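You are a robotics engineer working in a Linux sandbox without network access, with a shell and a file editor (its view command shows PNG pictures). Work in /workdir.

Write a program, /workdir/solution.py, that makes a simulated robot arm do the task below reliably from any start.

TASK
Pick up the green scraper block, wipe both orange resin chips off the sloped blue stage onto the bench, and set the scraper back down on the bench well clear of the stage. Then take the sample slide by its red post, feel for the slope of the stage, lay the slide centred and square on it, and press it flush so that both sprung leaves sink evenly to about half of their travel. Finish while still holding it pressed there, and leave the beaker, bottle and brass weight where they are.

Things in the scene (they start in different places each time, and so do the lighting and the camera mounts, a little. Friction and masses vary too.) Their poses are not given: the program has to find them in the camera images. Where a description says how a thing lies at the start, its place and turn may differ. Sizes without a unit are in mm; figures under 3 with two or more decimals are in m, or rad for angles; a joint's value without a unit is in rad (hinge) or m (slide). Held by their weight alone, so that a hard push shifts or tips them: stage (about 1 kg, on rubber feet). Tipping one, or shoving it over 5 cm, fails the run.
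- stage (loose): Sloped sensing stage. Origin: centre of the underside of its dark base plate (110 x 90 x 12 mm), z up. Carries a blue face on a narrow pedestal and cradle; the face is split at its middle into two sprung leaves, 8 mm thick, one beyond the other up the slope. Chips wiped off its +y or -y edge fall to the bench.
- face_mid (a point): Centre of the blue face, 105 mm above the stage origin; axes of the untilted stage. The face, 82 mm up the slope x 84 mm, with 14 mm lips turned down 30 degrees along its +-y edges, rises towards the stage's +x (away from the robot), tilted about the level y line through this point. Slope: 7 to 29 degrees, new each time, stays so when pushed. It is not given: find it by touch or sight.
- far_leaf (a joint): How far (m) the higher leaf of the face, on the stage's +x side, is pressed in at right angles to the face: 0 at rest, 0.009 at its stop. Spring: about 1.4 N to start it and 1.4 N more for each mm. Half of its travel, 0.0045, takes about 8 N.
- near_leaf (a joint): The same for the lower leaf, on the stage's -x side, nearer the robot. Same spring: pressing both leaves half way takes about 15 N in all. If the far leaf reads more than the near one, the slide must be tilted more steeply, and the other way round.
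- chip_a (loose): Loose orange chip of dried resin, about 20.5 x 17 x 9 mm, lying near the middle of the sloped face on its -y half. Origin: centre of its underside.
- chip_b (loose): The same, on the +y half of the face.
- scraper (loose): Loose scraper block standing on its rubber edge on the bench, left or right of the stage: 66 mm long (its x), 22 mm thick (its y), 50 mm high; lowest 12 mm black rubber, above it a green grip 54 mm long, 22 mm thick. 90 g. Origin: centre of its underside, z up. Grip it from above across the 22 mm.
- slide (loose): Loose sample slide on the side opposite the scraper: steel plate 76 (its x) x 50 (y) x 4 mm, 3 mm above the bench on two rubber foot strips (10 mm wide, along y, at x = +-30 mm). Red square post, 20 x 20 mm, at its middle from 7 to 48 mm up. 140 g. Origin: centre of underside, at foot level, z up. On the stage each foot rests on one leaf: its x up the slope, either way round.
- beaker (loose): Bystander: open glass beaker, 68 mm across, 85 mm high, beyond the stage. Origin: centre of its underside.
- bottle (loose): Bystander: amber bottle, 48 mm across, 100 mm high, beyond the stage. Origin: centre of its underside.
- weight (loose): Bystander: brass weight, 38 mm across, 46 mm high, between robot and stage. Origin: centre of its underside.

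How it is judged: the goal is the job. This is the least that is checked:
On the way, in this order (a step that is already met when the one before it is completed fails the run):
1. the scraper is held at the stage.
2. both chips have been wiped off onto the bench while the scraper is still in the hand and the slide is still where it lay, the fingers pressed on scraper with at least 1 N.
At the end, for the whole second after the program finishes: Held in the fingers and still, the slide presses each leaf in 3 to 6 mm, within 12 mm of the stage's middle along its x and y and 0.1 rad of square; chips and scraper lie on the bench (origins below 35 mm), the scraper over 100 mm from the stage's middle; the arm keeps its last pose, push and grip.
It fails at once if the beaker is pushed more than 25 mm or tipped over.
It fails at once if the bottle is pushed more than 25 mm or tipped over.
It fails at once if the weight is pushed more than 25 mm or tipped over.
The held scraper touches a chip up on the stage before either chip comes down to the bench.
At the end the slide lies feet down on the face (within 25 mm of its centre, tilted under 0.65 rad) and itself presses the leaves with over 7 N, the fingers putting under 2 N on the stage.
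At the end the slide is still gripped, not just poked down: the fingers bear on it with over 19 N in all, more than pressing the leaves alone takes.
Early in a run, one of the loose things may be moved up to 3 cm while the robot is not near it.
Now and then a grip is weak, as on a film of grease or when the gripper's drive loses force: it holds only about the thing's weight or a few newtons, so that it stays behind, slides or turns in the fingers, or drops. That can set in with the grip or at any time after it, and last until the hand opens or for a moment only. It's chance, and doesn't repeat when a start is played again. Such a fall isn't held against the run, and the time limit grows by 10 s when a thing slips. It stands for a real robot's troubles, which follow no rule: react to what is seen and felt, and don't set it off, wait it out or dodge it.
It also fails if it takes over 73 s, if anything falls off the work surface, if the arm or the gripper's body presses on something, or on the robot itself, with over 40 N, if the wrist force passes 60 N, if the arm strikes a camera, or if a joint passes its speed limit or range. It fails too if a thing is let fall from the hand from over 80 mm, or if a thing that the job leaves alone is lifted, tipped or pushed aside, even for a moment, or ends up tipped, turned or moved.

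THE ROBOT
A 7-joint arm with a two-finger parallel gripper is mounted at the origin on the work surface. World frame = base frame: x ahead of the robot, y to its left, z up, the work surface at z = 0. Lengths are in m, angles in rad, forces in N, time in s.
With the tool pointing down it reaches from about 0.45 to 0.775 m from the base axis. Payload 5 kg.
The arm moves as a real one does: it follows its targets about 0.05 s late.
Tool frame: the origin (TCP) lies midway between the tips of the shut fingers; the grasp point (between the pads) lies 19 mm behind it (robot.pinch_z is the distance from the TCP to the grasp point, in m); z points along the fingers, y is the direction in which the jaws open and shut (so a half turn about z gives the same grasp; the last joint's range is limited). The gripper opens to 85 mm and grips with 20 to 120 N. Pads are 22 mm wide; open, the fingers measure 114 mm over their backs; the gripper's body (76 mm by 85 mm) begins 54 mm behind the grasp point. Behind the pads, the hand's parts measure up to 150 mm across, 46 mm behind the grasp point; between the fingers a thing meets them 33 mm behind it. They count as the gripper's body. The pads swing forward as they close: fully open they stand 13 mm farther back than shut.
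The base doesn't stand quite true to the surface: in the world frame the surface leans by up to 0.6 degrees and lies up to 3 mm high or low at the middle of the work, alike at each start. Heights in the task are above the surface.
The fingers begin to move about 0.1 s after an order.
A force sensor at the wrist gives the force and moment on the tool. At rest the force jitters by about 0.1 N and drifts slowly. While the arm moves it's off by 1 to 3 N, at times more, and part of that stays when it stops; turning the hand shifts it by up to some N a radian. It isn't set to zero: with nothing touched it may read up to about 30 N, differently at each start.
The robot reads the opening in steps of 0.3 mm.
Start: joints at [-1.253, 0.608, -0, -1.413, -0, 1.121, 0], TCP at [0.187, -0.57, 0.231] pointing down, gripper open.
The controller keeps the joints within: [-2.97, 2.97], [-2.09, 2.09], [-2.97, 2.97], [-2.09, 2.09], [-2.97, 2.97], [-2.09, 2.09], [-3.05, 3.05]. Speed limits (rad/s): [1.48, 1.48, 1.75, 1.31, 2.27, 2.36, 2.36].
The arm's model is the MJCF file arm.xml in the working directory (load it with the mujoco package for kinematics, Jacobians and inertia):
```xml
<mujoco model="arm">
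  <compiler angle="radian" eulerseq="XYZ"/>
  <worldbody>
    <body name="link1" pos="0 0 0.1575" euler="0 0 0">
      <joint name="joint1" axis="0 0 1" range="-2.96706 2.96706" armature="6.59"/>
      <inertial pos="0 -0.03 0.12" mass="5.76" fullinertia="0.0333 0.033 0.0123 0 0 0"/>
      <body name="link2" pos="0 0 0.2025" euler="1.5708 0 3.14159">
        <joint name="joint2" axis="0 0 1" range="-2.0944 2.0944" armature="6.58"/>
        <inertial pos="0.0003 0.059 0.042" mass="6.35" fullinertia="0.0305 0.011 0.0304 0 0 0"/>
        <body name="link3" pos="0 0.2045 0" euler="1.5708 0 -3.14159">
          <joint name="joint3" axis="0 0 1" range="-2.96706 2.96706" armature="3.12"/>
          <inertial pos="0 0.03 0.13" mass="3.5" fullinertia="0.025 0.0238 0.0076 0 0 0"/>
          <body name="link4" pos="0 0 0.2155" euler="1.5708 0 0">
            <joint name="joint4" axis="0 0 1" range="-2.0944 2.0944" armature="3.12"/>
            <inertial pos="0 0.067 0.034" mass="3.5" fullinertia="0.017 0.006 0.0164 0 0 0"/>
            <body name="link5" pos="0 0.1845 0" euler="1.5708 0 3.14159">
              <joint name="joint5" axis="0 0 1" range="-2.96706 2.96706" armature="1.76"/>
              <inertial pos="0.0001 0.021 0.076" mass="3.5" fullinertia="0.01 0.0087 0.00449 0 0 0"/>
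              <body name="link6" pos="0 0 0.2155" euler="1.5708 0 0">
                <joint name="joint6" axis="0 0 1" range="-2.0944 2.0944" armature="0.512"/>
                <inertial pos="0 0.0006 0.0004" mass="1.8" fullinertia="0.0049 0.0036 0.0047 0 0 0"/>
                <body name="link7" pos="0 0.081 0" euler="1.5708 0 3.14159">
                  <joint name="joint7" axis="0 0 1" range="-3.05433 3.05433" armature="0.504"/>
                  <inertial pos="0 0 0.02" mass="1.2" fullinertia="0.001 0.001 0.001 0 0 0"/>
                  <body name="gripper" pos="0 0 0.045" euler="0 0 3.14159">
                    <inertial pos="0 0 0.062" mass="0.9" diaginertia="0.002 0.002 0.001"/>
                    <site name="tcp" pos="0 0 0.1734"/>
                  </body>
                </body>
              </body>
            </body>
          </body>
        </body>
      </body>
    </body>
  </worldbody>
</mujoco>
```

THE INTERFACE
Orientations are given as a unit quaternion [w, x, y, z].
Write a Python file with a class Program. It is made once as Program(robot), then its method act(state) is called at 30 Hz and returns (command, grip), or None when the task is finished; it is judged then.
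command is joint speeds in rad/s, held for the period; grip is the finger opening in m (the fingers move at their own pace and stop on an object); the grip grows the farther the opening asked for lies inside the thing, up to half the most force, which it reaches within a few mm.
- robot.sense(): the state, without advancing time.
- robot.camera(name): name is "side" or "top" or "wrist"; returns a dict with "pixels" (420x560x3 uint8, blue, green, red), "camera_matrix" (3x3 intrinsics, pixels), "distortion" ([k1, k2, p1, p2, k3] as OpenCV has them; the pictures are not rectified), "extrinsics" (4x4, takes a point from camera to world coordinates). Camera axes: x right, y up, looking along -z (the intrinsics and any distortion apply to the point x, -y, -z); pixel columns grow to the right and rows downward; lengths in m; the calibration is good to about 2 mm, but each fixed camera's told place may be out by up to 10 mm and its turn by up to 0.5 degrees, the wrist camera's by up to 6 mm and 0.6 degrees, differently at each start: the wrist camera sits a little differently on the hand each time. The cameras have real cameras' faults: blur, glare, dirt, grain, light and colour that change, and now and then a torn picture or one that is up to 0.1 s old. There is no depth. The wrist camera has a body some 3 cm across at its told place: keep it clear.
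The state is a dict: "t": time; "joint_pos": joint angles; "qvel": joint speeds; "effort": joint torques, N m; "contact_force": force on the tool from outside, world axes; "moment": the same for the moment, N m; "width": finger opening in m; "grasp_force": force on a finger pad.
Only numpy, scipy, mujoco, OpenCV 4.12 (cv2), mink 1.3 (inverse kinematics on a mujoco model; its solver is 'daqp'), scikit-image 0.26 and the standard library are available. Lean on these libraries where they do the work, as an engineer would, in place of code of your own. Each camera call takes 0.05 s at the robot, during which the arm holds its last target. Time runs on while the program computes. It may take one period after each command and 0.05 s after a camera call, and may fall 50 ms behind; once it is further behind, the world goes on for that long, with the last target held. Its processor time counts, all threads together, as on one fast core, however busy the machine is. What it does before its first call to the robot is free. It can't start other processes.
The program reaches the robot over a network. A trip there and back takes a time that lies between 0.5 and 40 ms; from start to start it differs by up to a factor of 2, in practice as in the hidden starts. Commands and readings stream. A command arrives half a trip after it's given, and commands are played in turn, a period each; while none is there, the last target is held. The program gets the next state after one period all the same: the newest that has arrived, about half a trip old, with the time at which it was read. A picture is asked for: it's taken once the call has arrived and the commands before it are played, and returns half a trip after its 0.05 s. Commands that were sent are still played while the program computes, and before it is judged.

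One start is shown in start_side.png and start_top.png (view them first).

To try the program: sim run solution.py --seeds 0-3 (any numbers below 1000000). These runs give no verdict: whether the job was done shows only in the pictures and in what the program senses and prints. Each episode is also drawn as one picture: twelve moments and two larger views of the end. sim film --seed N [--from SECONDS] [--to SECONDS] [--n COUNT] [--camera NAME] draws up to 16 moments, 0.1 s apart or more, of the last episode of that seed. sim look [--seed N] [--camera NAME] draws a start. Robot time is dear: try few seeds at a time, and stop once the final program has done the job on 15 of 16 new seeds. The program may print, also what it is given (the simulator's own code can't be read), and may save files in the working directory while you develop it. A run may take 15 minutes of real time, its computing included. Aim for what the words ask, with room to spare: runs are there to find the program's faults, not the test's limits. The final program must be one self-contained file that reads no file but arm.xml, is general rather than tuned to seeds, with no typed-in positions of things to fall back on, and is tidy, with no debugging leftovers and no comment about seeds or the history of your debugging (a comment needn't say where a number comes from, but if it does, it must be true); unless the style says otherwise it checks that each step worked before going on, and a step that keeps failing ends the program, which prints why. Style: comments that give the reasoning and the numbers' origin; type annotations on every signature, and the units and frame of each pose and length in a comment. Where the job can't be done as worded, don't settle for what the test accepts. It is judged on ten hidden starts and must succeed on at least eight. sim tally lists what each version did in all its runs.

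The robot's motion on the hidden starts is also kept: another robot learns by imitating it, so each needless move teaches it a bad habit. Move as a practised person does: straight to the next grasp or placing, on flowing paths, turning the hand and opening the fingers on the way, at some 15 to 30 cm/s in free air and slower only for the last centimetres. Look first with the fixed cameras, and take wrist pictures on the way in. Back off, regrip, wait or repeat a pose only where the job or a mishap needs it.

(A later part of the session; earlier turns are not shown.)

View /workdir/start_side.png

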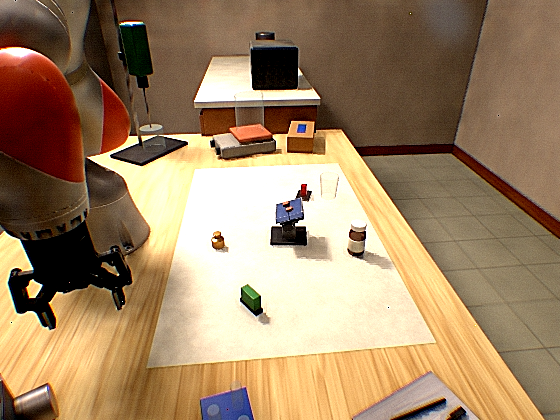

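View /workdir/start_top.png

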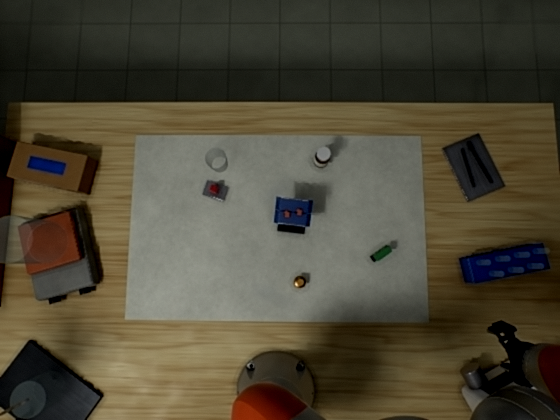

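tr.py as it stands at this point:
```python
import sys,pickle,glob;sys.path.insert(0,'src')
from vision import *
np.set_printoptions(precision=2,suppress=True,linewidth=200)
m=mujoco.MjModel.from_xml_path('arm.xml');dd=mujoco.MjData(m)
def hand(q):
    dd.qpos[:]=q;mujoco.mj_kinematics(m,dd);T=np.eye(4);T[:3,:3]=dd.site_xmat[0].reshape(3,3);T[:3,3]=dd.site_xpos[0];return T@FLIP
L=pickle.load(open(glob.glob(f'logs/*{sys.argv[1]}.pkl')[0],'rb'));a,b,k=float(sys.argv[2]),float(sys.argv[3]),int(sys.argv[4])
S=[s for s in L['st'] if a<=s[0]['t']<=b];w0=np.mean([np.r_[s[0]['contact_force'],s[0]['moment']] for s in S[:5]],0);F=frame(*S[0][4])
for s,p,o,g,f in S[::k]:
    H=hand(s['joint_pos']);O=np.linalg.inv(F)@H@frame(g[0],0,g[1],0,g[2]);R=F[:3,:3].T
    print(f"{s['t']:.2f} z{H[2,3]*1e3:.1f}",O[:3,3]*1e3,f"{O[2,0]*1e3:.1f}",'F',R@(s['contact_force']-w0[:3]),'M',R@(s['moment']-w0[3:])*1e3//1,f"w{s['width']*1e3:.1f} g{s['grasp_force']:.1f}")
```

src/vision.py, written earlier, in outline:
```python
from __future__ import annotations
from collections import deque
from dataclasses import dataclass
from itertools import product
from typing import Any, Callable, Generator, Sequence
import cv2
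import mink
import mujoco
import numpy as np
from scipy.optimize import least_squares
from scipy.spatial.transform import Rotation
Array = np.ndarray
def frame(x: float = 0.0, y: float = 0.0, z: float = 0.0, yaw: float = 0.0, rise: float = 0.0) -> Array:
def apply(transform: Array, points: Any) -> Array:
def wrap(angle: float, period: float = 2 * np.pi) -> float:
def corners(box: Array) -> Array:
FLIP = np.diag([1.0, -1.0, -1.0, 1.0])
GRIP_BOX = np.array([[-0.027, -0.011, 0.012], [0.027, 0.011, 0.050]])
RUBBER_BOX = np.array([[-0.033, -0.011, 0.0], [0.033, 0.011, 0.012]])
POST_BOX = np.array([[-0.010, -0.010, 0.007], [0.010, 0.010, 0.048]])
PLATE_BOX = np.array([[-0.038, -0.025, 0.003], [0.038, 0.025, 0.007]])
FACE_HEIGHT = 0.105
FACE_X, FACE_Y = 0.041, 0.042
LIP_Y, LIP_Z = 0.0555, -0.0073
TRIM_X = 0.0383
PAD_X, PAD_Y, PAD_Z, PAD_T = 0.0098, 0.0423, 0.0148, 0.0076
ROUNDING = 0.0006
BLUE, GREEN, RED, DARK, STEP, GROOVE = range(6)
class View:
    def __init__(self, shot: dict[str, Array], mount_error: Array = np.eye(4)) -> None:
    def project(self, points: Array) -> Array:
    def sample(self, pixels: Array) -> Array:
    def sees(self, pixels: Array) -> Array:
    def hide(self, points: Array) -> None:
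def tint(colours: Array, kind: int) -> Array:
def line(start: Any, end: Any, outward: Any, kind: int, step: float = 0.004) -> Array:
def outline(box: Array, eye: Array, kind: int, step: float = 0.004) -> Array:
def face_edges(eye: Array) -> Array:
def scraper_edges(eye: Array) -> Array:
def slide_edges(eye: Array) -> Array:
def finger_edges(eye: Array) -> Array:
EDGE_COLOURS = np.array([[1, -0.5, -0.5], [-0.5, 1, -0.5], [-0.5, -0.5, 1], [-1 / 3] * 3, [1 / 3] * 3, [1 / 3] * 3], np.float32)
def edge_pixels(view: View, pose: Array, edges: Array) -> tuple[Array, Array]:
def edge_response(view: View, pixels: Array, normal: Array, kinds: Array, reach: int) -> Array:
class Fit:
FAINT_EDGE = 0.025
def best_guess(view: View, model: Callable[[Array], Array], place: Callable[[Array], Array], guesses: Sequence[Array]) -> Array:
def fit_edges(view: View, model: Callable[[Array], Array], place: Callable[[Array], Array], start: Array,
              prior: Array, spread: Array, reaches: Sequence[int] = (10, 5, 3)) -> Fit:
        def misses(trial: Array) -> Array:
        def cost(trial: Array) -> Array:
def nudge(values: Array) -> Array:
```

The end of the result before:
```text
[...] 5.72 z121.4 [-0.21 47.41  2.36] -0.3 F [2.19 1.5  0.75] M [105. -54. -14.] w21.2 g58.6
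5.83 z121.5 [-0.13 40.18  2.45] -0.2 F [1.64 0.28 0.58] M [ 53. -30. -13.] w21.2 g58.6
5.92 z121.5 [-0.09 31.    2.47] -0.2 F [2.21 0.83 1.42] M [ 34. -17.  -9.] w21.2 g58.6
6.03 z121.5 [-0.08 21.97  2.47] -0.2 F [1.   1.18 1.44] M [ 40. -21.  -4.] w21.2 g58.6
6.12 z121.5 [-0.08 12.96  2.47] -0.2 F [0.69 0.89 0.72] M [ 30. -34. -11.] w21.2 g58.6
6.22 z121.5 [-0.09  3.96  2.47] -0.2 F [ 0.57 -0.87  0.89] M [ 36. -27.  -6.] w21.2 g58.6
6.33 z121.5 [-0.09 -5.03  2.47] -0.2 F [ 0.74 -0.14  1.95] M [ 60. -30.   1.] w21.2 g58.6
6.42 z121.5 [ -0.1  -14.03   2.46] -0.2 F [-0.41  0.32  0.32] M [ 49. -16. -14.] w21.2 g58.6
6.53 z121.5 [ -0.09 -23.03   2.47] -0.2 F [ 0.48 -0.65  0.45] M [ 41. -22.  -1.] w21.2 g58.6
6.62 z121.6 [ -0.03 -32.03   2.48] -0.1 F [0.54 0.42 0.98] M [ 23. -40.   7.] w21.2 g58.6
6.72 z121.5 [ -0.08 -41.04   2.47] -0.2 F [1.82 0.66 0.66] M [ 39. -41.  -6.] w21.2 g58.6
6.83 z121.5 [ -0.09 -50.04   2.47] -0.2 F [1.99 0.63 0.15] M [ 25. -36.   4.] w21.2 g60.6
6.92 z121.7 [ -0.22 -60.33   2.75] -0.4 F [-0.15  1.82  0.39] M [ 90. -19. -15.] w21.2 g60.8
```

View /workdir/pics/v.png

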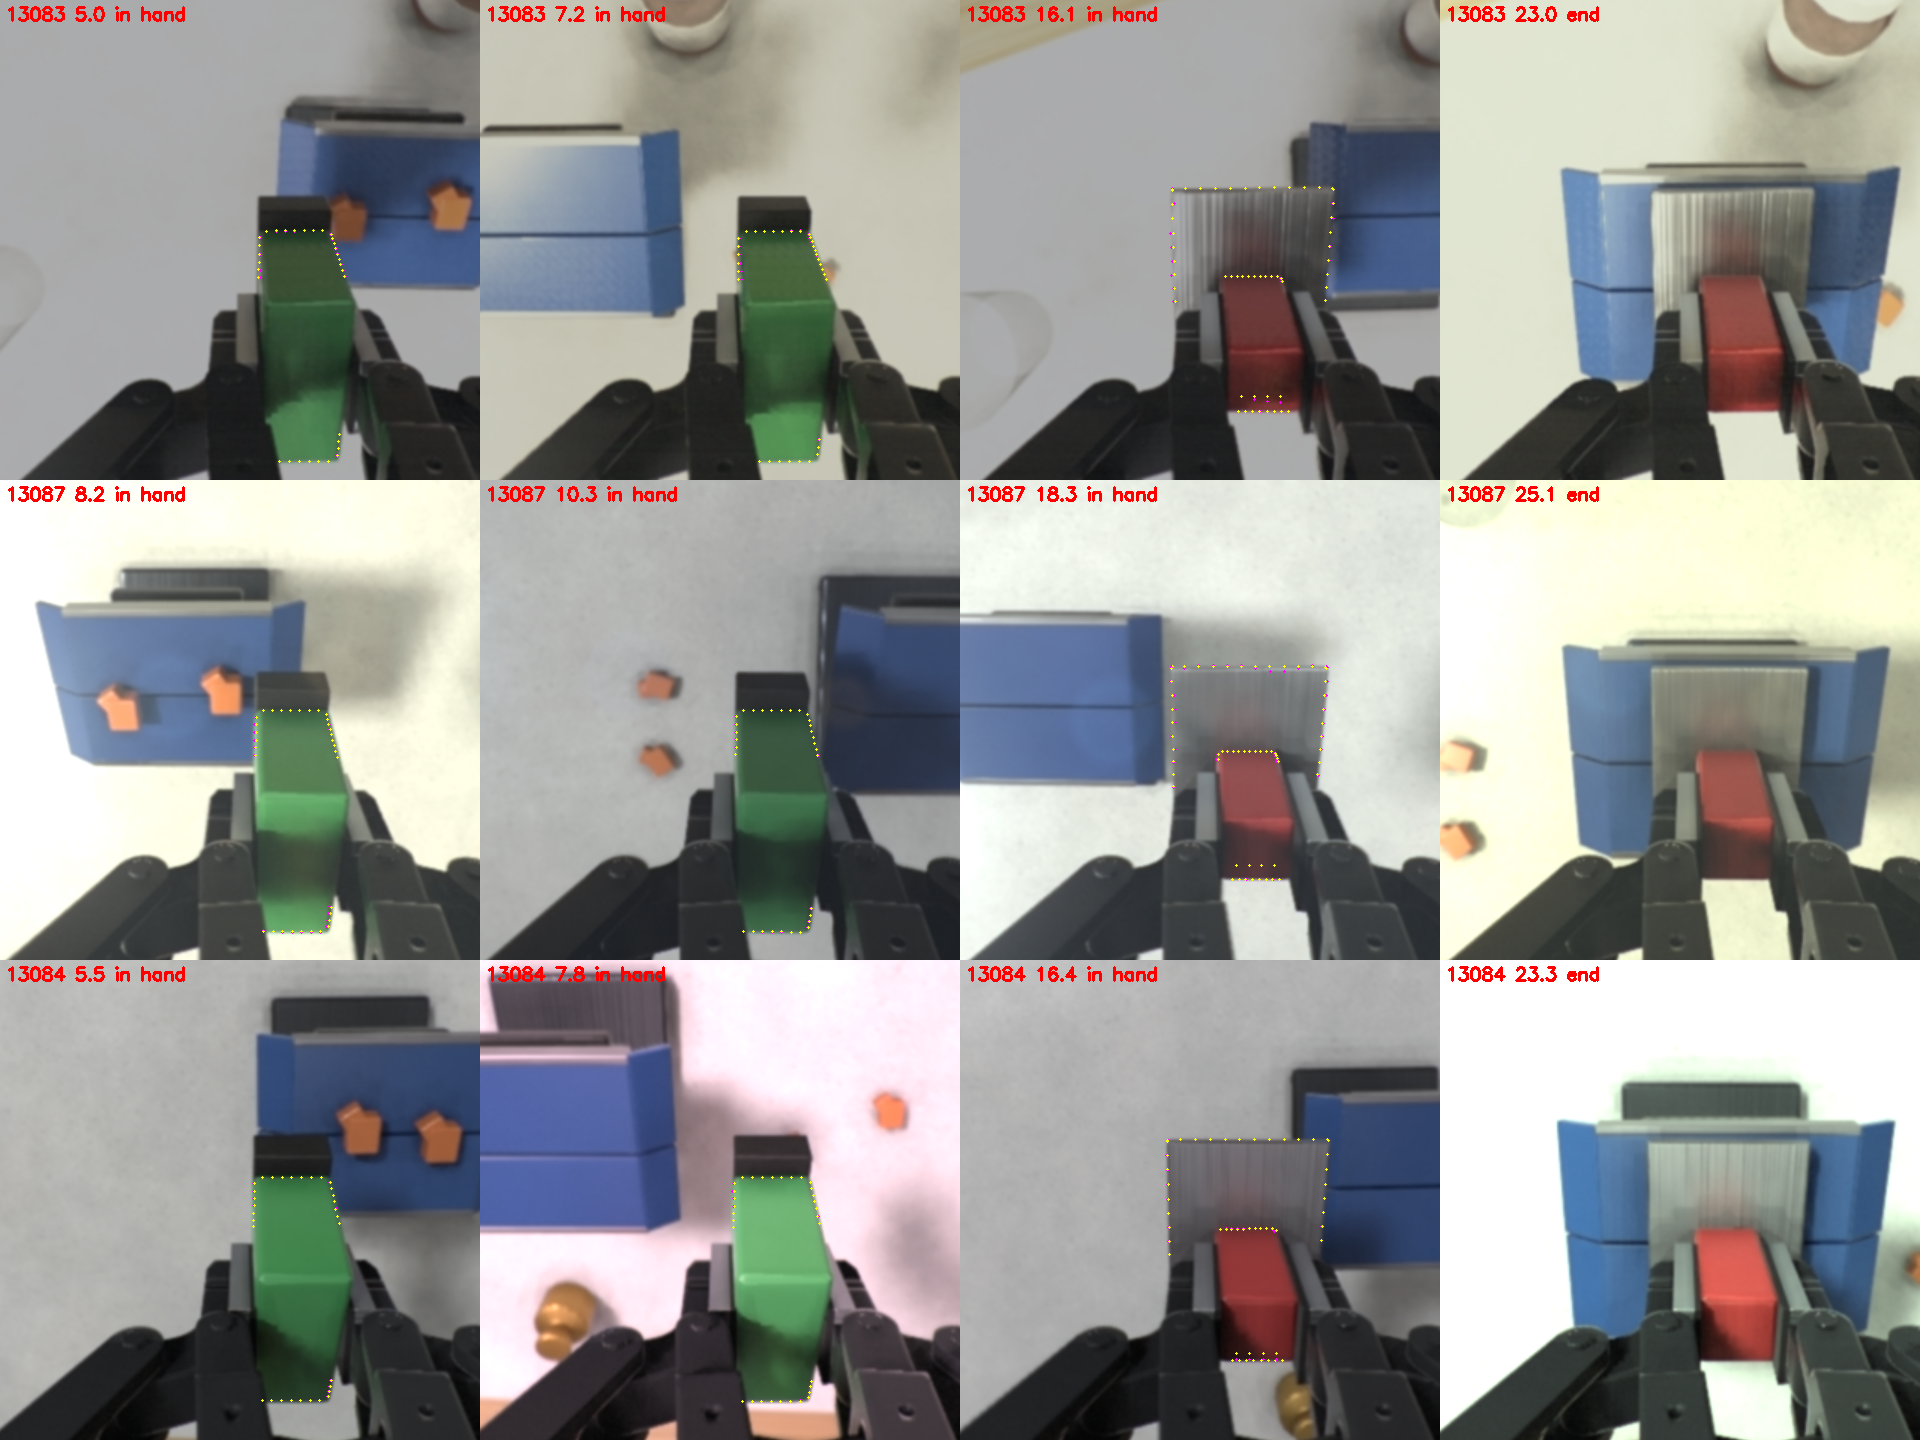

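```bash
cd /workdir; python tr.py 13087 16.1 18.3 2 | awk '{print $1,$2,$(NF-1),$NF}' | tr '\n' ';'; echo; cat > mo.py <<'E'
import sys,pickle,glob;sys.path.insert(0,'src')
from vision import *
np.set_printoptions(precision=3,suppress=True,linewidth=200)
m=mujoco.MjModel.from_xml_path('arm.xml');dd=mujoco.MjData(m)
def hand(q):
    dd.qpos[:]=q;mujoco.mj_kinematics(m,dd);T=np.eye(4);T[:3,:3]=dd.site_xmat[0].reshape(3,3);T[:3,3]=dd.site_xpos[0];return T@FLIP
for fn in sorted(glob.glob('logs/*.pkl')):
    L=pickle.load(open(fn,'rb'));t0=[n for n in L['notes'] if n[1]=='press'][0];F=frame(*t0[2]);t0=t0[0];R=F[:3,:3].T
    S=[s for s in L['st'] if s[0]['t']>t0+.2];W=np.array([np.r_[R@s[0]['contact_force'],R@s[0]['moment']] for s in S]);W-=W[:10].mean(0)
    Hs=[np.linalg.inv(F)@hand(s[0]['joint_pos']) for s in S];g=S[0][3];O=[H@frame(g[0],0,g[1],0,g[2]) for H in Hs]
    th=np.array([o[2,0] for o in O]);d=-np.array([o[2,3] for o in O])
    ok=(W[:,2]>10)&(W[:,2]<27.5)
    ax=np.array([H[:3,2] for H in Hs]);r0=np.array([o[:3,3]-H[:3,3] for o,H in zip(O,Hs)])
    print(fn)
    for Ls in (0,.1734,.2):
        r=r0-Ls*ax;M=W[:,3:]-np.cross(r,W[:,:3]);A=np.c_[th,np.ones(len(th))][ok];c=np.linalg.lstsq(A,M[ok,1],rcond=None)[0]
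        print(' L',Ls,'My slope,offset',c,'sd',np.std(M[ok,1]-A@c).round(3),'Mx',M[ok,0].mean().round(3),M[ok,0].std().round(3),'F',W[ok,:3].mean(0))
    k=(W[:,2]>5)&(np.arange(len(d))<50);print(' stiffness',np.polyfit(d[k]*1e3,W[k,2],1), 'rest sd',W[-10:].std(0))
    print(' ',np.c_[d*1e3,W[:,2]][10:40:1].T.round(1))
E
python mo.py
```

```text
16.12 z19.1 w37.9 g0.0;16.19 z16.6 w37.9 g0.0;16.26 z16.1 w37.9 g0.0;16.32 z16.3 w34.5 g0.0;16.39 z16.3 w24.6 g0.0;16.46 z16.5 w19.2 g59.2;16.52 z17.1 w19.2 g58.5;16.59 z19.9 w19.2 g58.5;16.66 z26.1 w19.2 g58.5;16.73 z36.1 w19.2 g58.7;16.79 z49.8 w19.8 g15.0;16.86 z66.9 w19.0 g63.0;16.93 z85.6 w19.0 g63.0;16.99 z104.0 w19.0 g63.1;17.06 z121.6 w19.0 g63.2;17.12 z137.6 w19.0 g63.2;17.19 z151.0 w19.0 g63.3;17.26 z161.2 w19.0 g63.3;17.32 z168.1 w19.0 g63.3;17.39 z172.0 w19.0 g63.3;17.46 z173.7 w19.0 g63.3;17.52 z173.9 w19.0 g63.3;17.59 z173.8 w19.0 g63.3;17.66 z173.8 w19.0 g63.3;17.73 z173.8 w19.0 g63.3;17.79 z173.8 w19.0 g63.3;17.86 z173.8 w19.0 g63.3;17.93 z173.8 w19.0 g63.3;17.99 z173.8 w19.0 g63.3;18.06 z173.8 w19.0 g63.3;18.12 z173.8 w19.0 g63.3;18.19 z173.8 w19.0 g63.3;18.26 z173.8 w19.0 g63.3;
logs/-17_13087.pkl
 L 0 My slope,offset [6.898 0.929] sd 0.168 Mx -0.437 0.084 F [-3.224 -1.76  24.238]
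 L 0.1734 My slope,offset [8.127 0.215] sd 0.056 Mx -0.131 0.051 F [-3.224 -1.76  24.238]
 L 0.2 My slope,offset [8.316 0.105] sd 0.045 Mx -0.084 0.053 F [-3.224 -1.76  24.238]
 stiffness [ 2.686 14.19 ] rest sd [0.097 0.119 0.099 0.007 0.008 0.006]
  [[-4.6 -4.4 -4.1 -3.8 -3.6 -3.3 -3.1 -2.8 -2.6 -2.3 -2.  -1.8 -1.5 -1.3 -1.  -0.8 -0.5 -0.2  0.   0.3  0.5  0.8  1.1  1.3  1.6  1.8  2.1  2.3  2.6  2.9]
 [ 1.4  2.9  3.2  4.   4.7  5.4  6.2  6.7  7.4  8.4  8.6  8.9  9.9 10.8 11.6 12.1 12.9 13.2 14.4 14.8 15.6 16.  17.3 17.7 18.4 19.2 20.  20.7 21.2 21.7]]
logs/-19_13083.pkl
 L 0 My slope,offset [5.274 0.573] sd 0.037 Mx -0.14 0.077 F [-2.036  0.113 13.056]
 L 0.1734 My slope,offset [6.419 0.141] sd 0.039 Mx -0.16 0.05 F [-2.036  0.113 13.056]
 L 0.2 My slope,offset [6.594 0.074] sd 0.045 Mx -0.163 0.053 F [-2.036  0.113 13.056]
 stiffness [2.77  1.195] rest sd [0.046 0.097 0.135 0.006 0.008 0.005]
  [[-4.8 -4.5 -4.2 -4.  -3.7 -3.4 -3.2 -2.9 -2.6 -2.4 -2.1 -1.8 -1.6 -1.3 -1.  -0.8 -0.5 -0.2  0.   0.3  0.5  0.8  1.1  1.3  1.6  1.8  2.1  2.3  2.6  2.8]
 [-0.6 -0.3 -0.8 -0.7 -0.7 -0.6 -0.7 -0.9 -0.1  0.  -0.2  0.1  0.1 -0.4 -0.2 -0.2  0.2  0.3  1.1  1.8  2.8  3.5  4.3  4.6  5.6  6.4  6.6  7.5  8.3  9.2]]
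logs/-5_13086.pkl
 L 0 My slope,offset [4.98  0.596] sd 0.029 Mx 0.098 0.061 F [-2.588  0.039 11.713]
 L 0.1734 My slope,offset [5.573 0.147] sd 0.046 Mx 0.092 0.059 F [-2.588  0.039 11.713]
 L 0.2 My slope,offset [5.664 0.078] sd 0.053 Mx 0.091 0.068 F [-2.588  0.039 11.713]
 stiffness [ 2.815 -0.539] rest sd [0.077 0.12  0.106 0.02  0.012 0.009]
  [[-4.7 -4.4 -4.1 -3.9 -3.6 -3.3 -3.1 -2.8 -2.5 -2.3 -2.  -1.7 -1.5 -1.2 -0.9 -0.7 -0.4 -0.1  0.1  0.4  0.7  0.9  1.2  1.4  1.7  1.9  2.2  2.4  2.7  2.9]
 [ 0.5  0.3  0.6 -0.  -0.  -0.2 -0.1  0.1  0.4  0.5  0.   0.1 -0.1 -0.1 -0.1 -0.1 -0.2 -0.2  0.  -0.4  0.4  1.8  2.9  4.1  4.2  4.9  5.5  6.4  7.   7.8]]
logs/1_13084.pkl
 L 0 My slope,offset [5.271 0.566] sd 0.037 Mx 0.033 0.076 F [-2.23   0.472 13.324]
 L 0.1734 My slope,offset [5.081 0.179] sd 0.052 Mx -0.048 0.041 F [-2.23   0.472 13.324]
 L 0.2 My slope,offset [5.052 0.119] sd 0.059 Mx -0.061 0.043 F [-2.23   0.472 13.324]
 stiffness [2.663 1.535] rest sd [0.107 0.095 0.09  0.007 0.007 0.003]
  [[-4.6 -4.4 -4.1 -3.8 -3.6 -3.3 -3.  -2.8 -2.5 -2.2 -2.  -1.7 -1.4 -1.2 -0.9 -0.6 -0.4 -0.1  0.2  0.4  0.7  0.9  1.2  1.4  1.7  2.   2.2  2.5  2.7  3. ]
 [ 0.2  0.1  0.1  0.5  0.2 -0.   0.   0.   0.3  0.2  0.4  0.3  0.3  0.4  0.1  0.3  0.4  1.2  1.6  2.4  3.7  4.2  5.   5.3  6.1  6.8  7.6  8.1  8.9  9.6]]
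```

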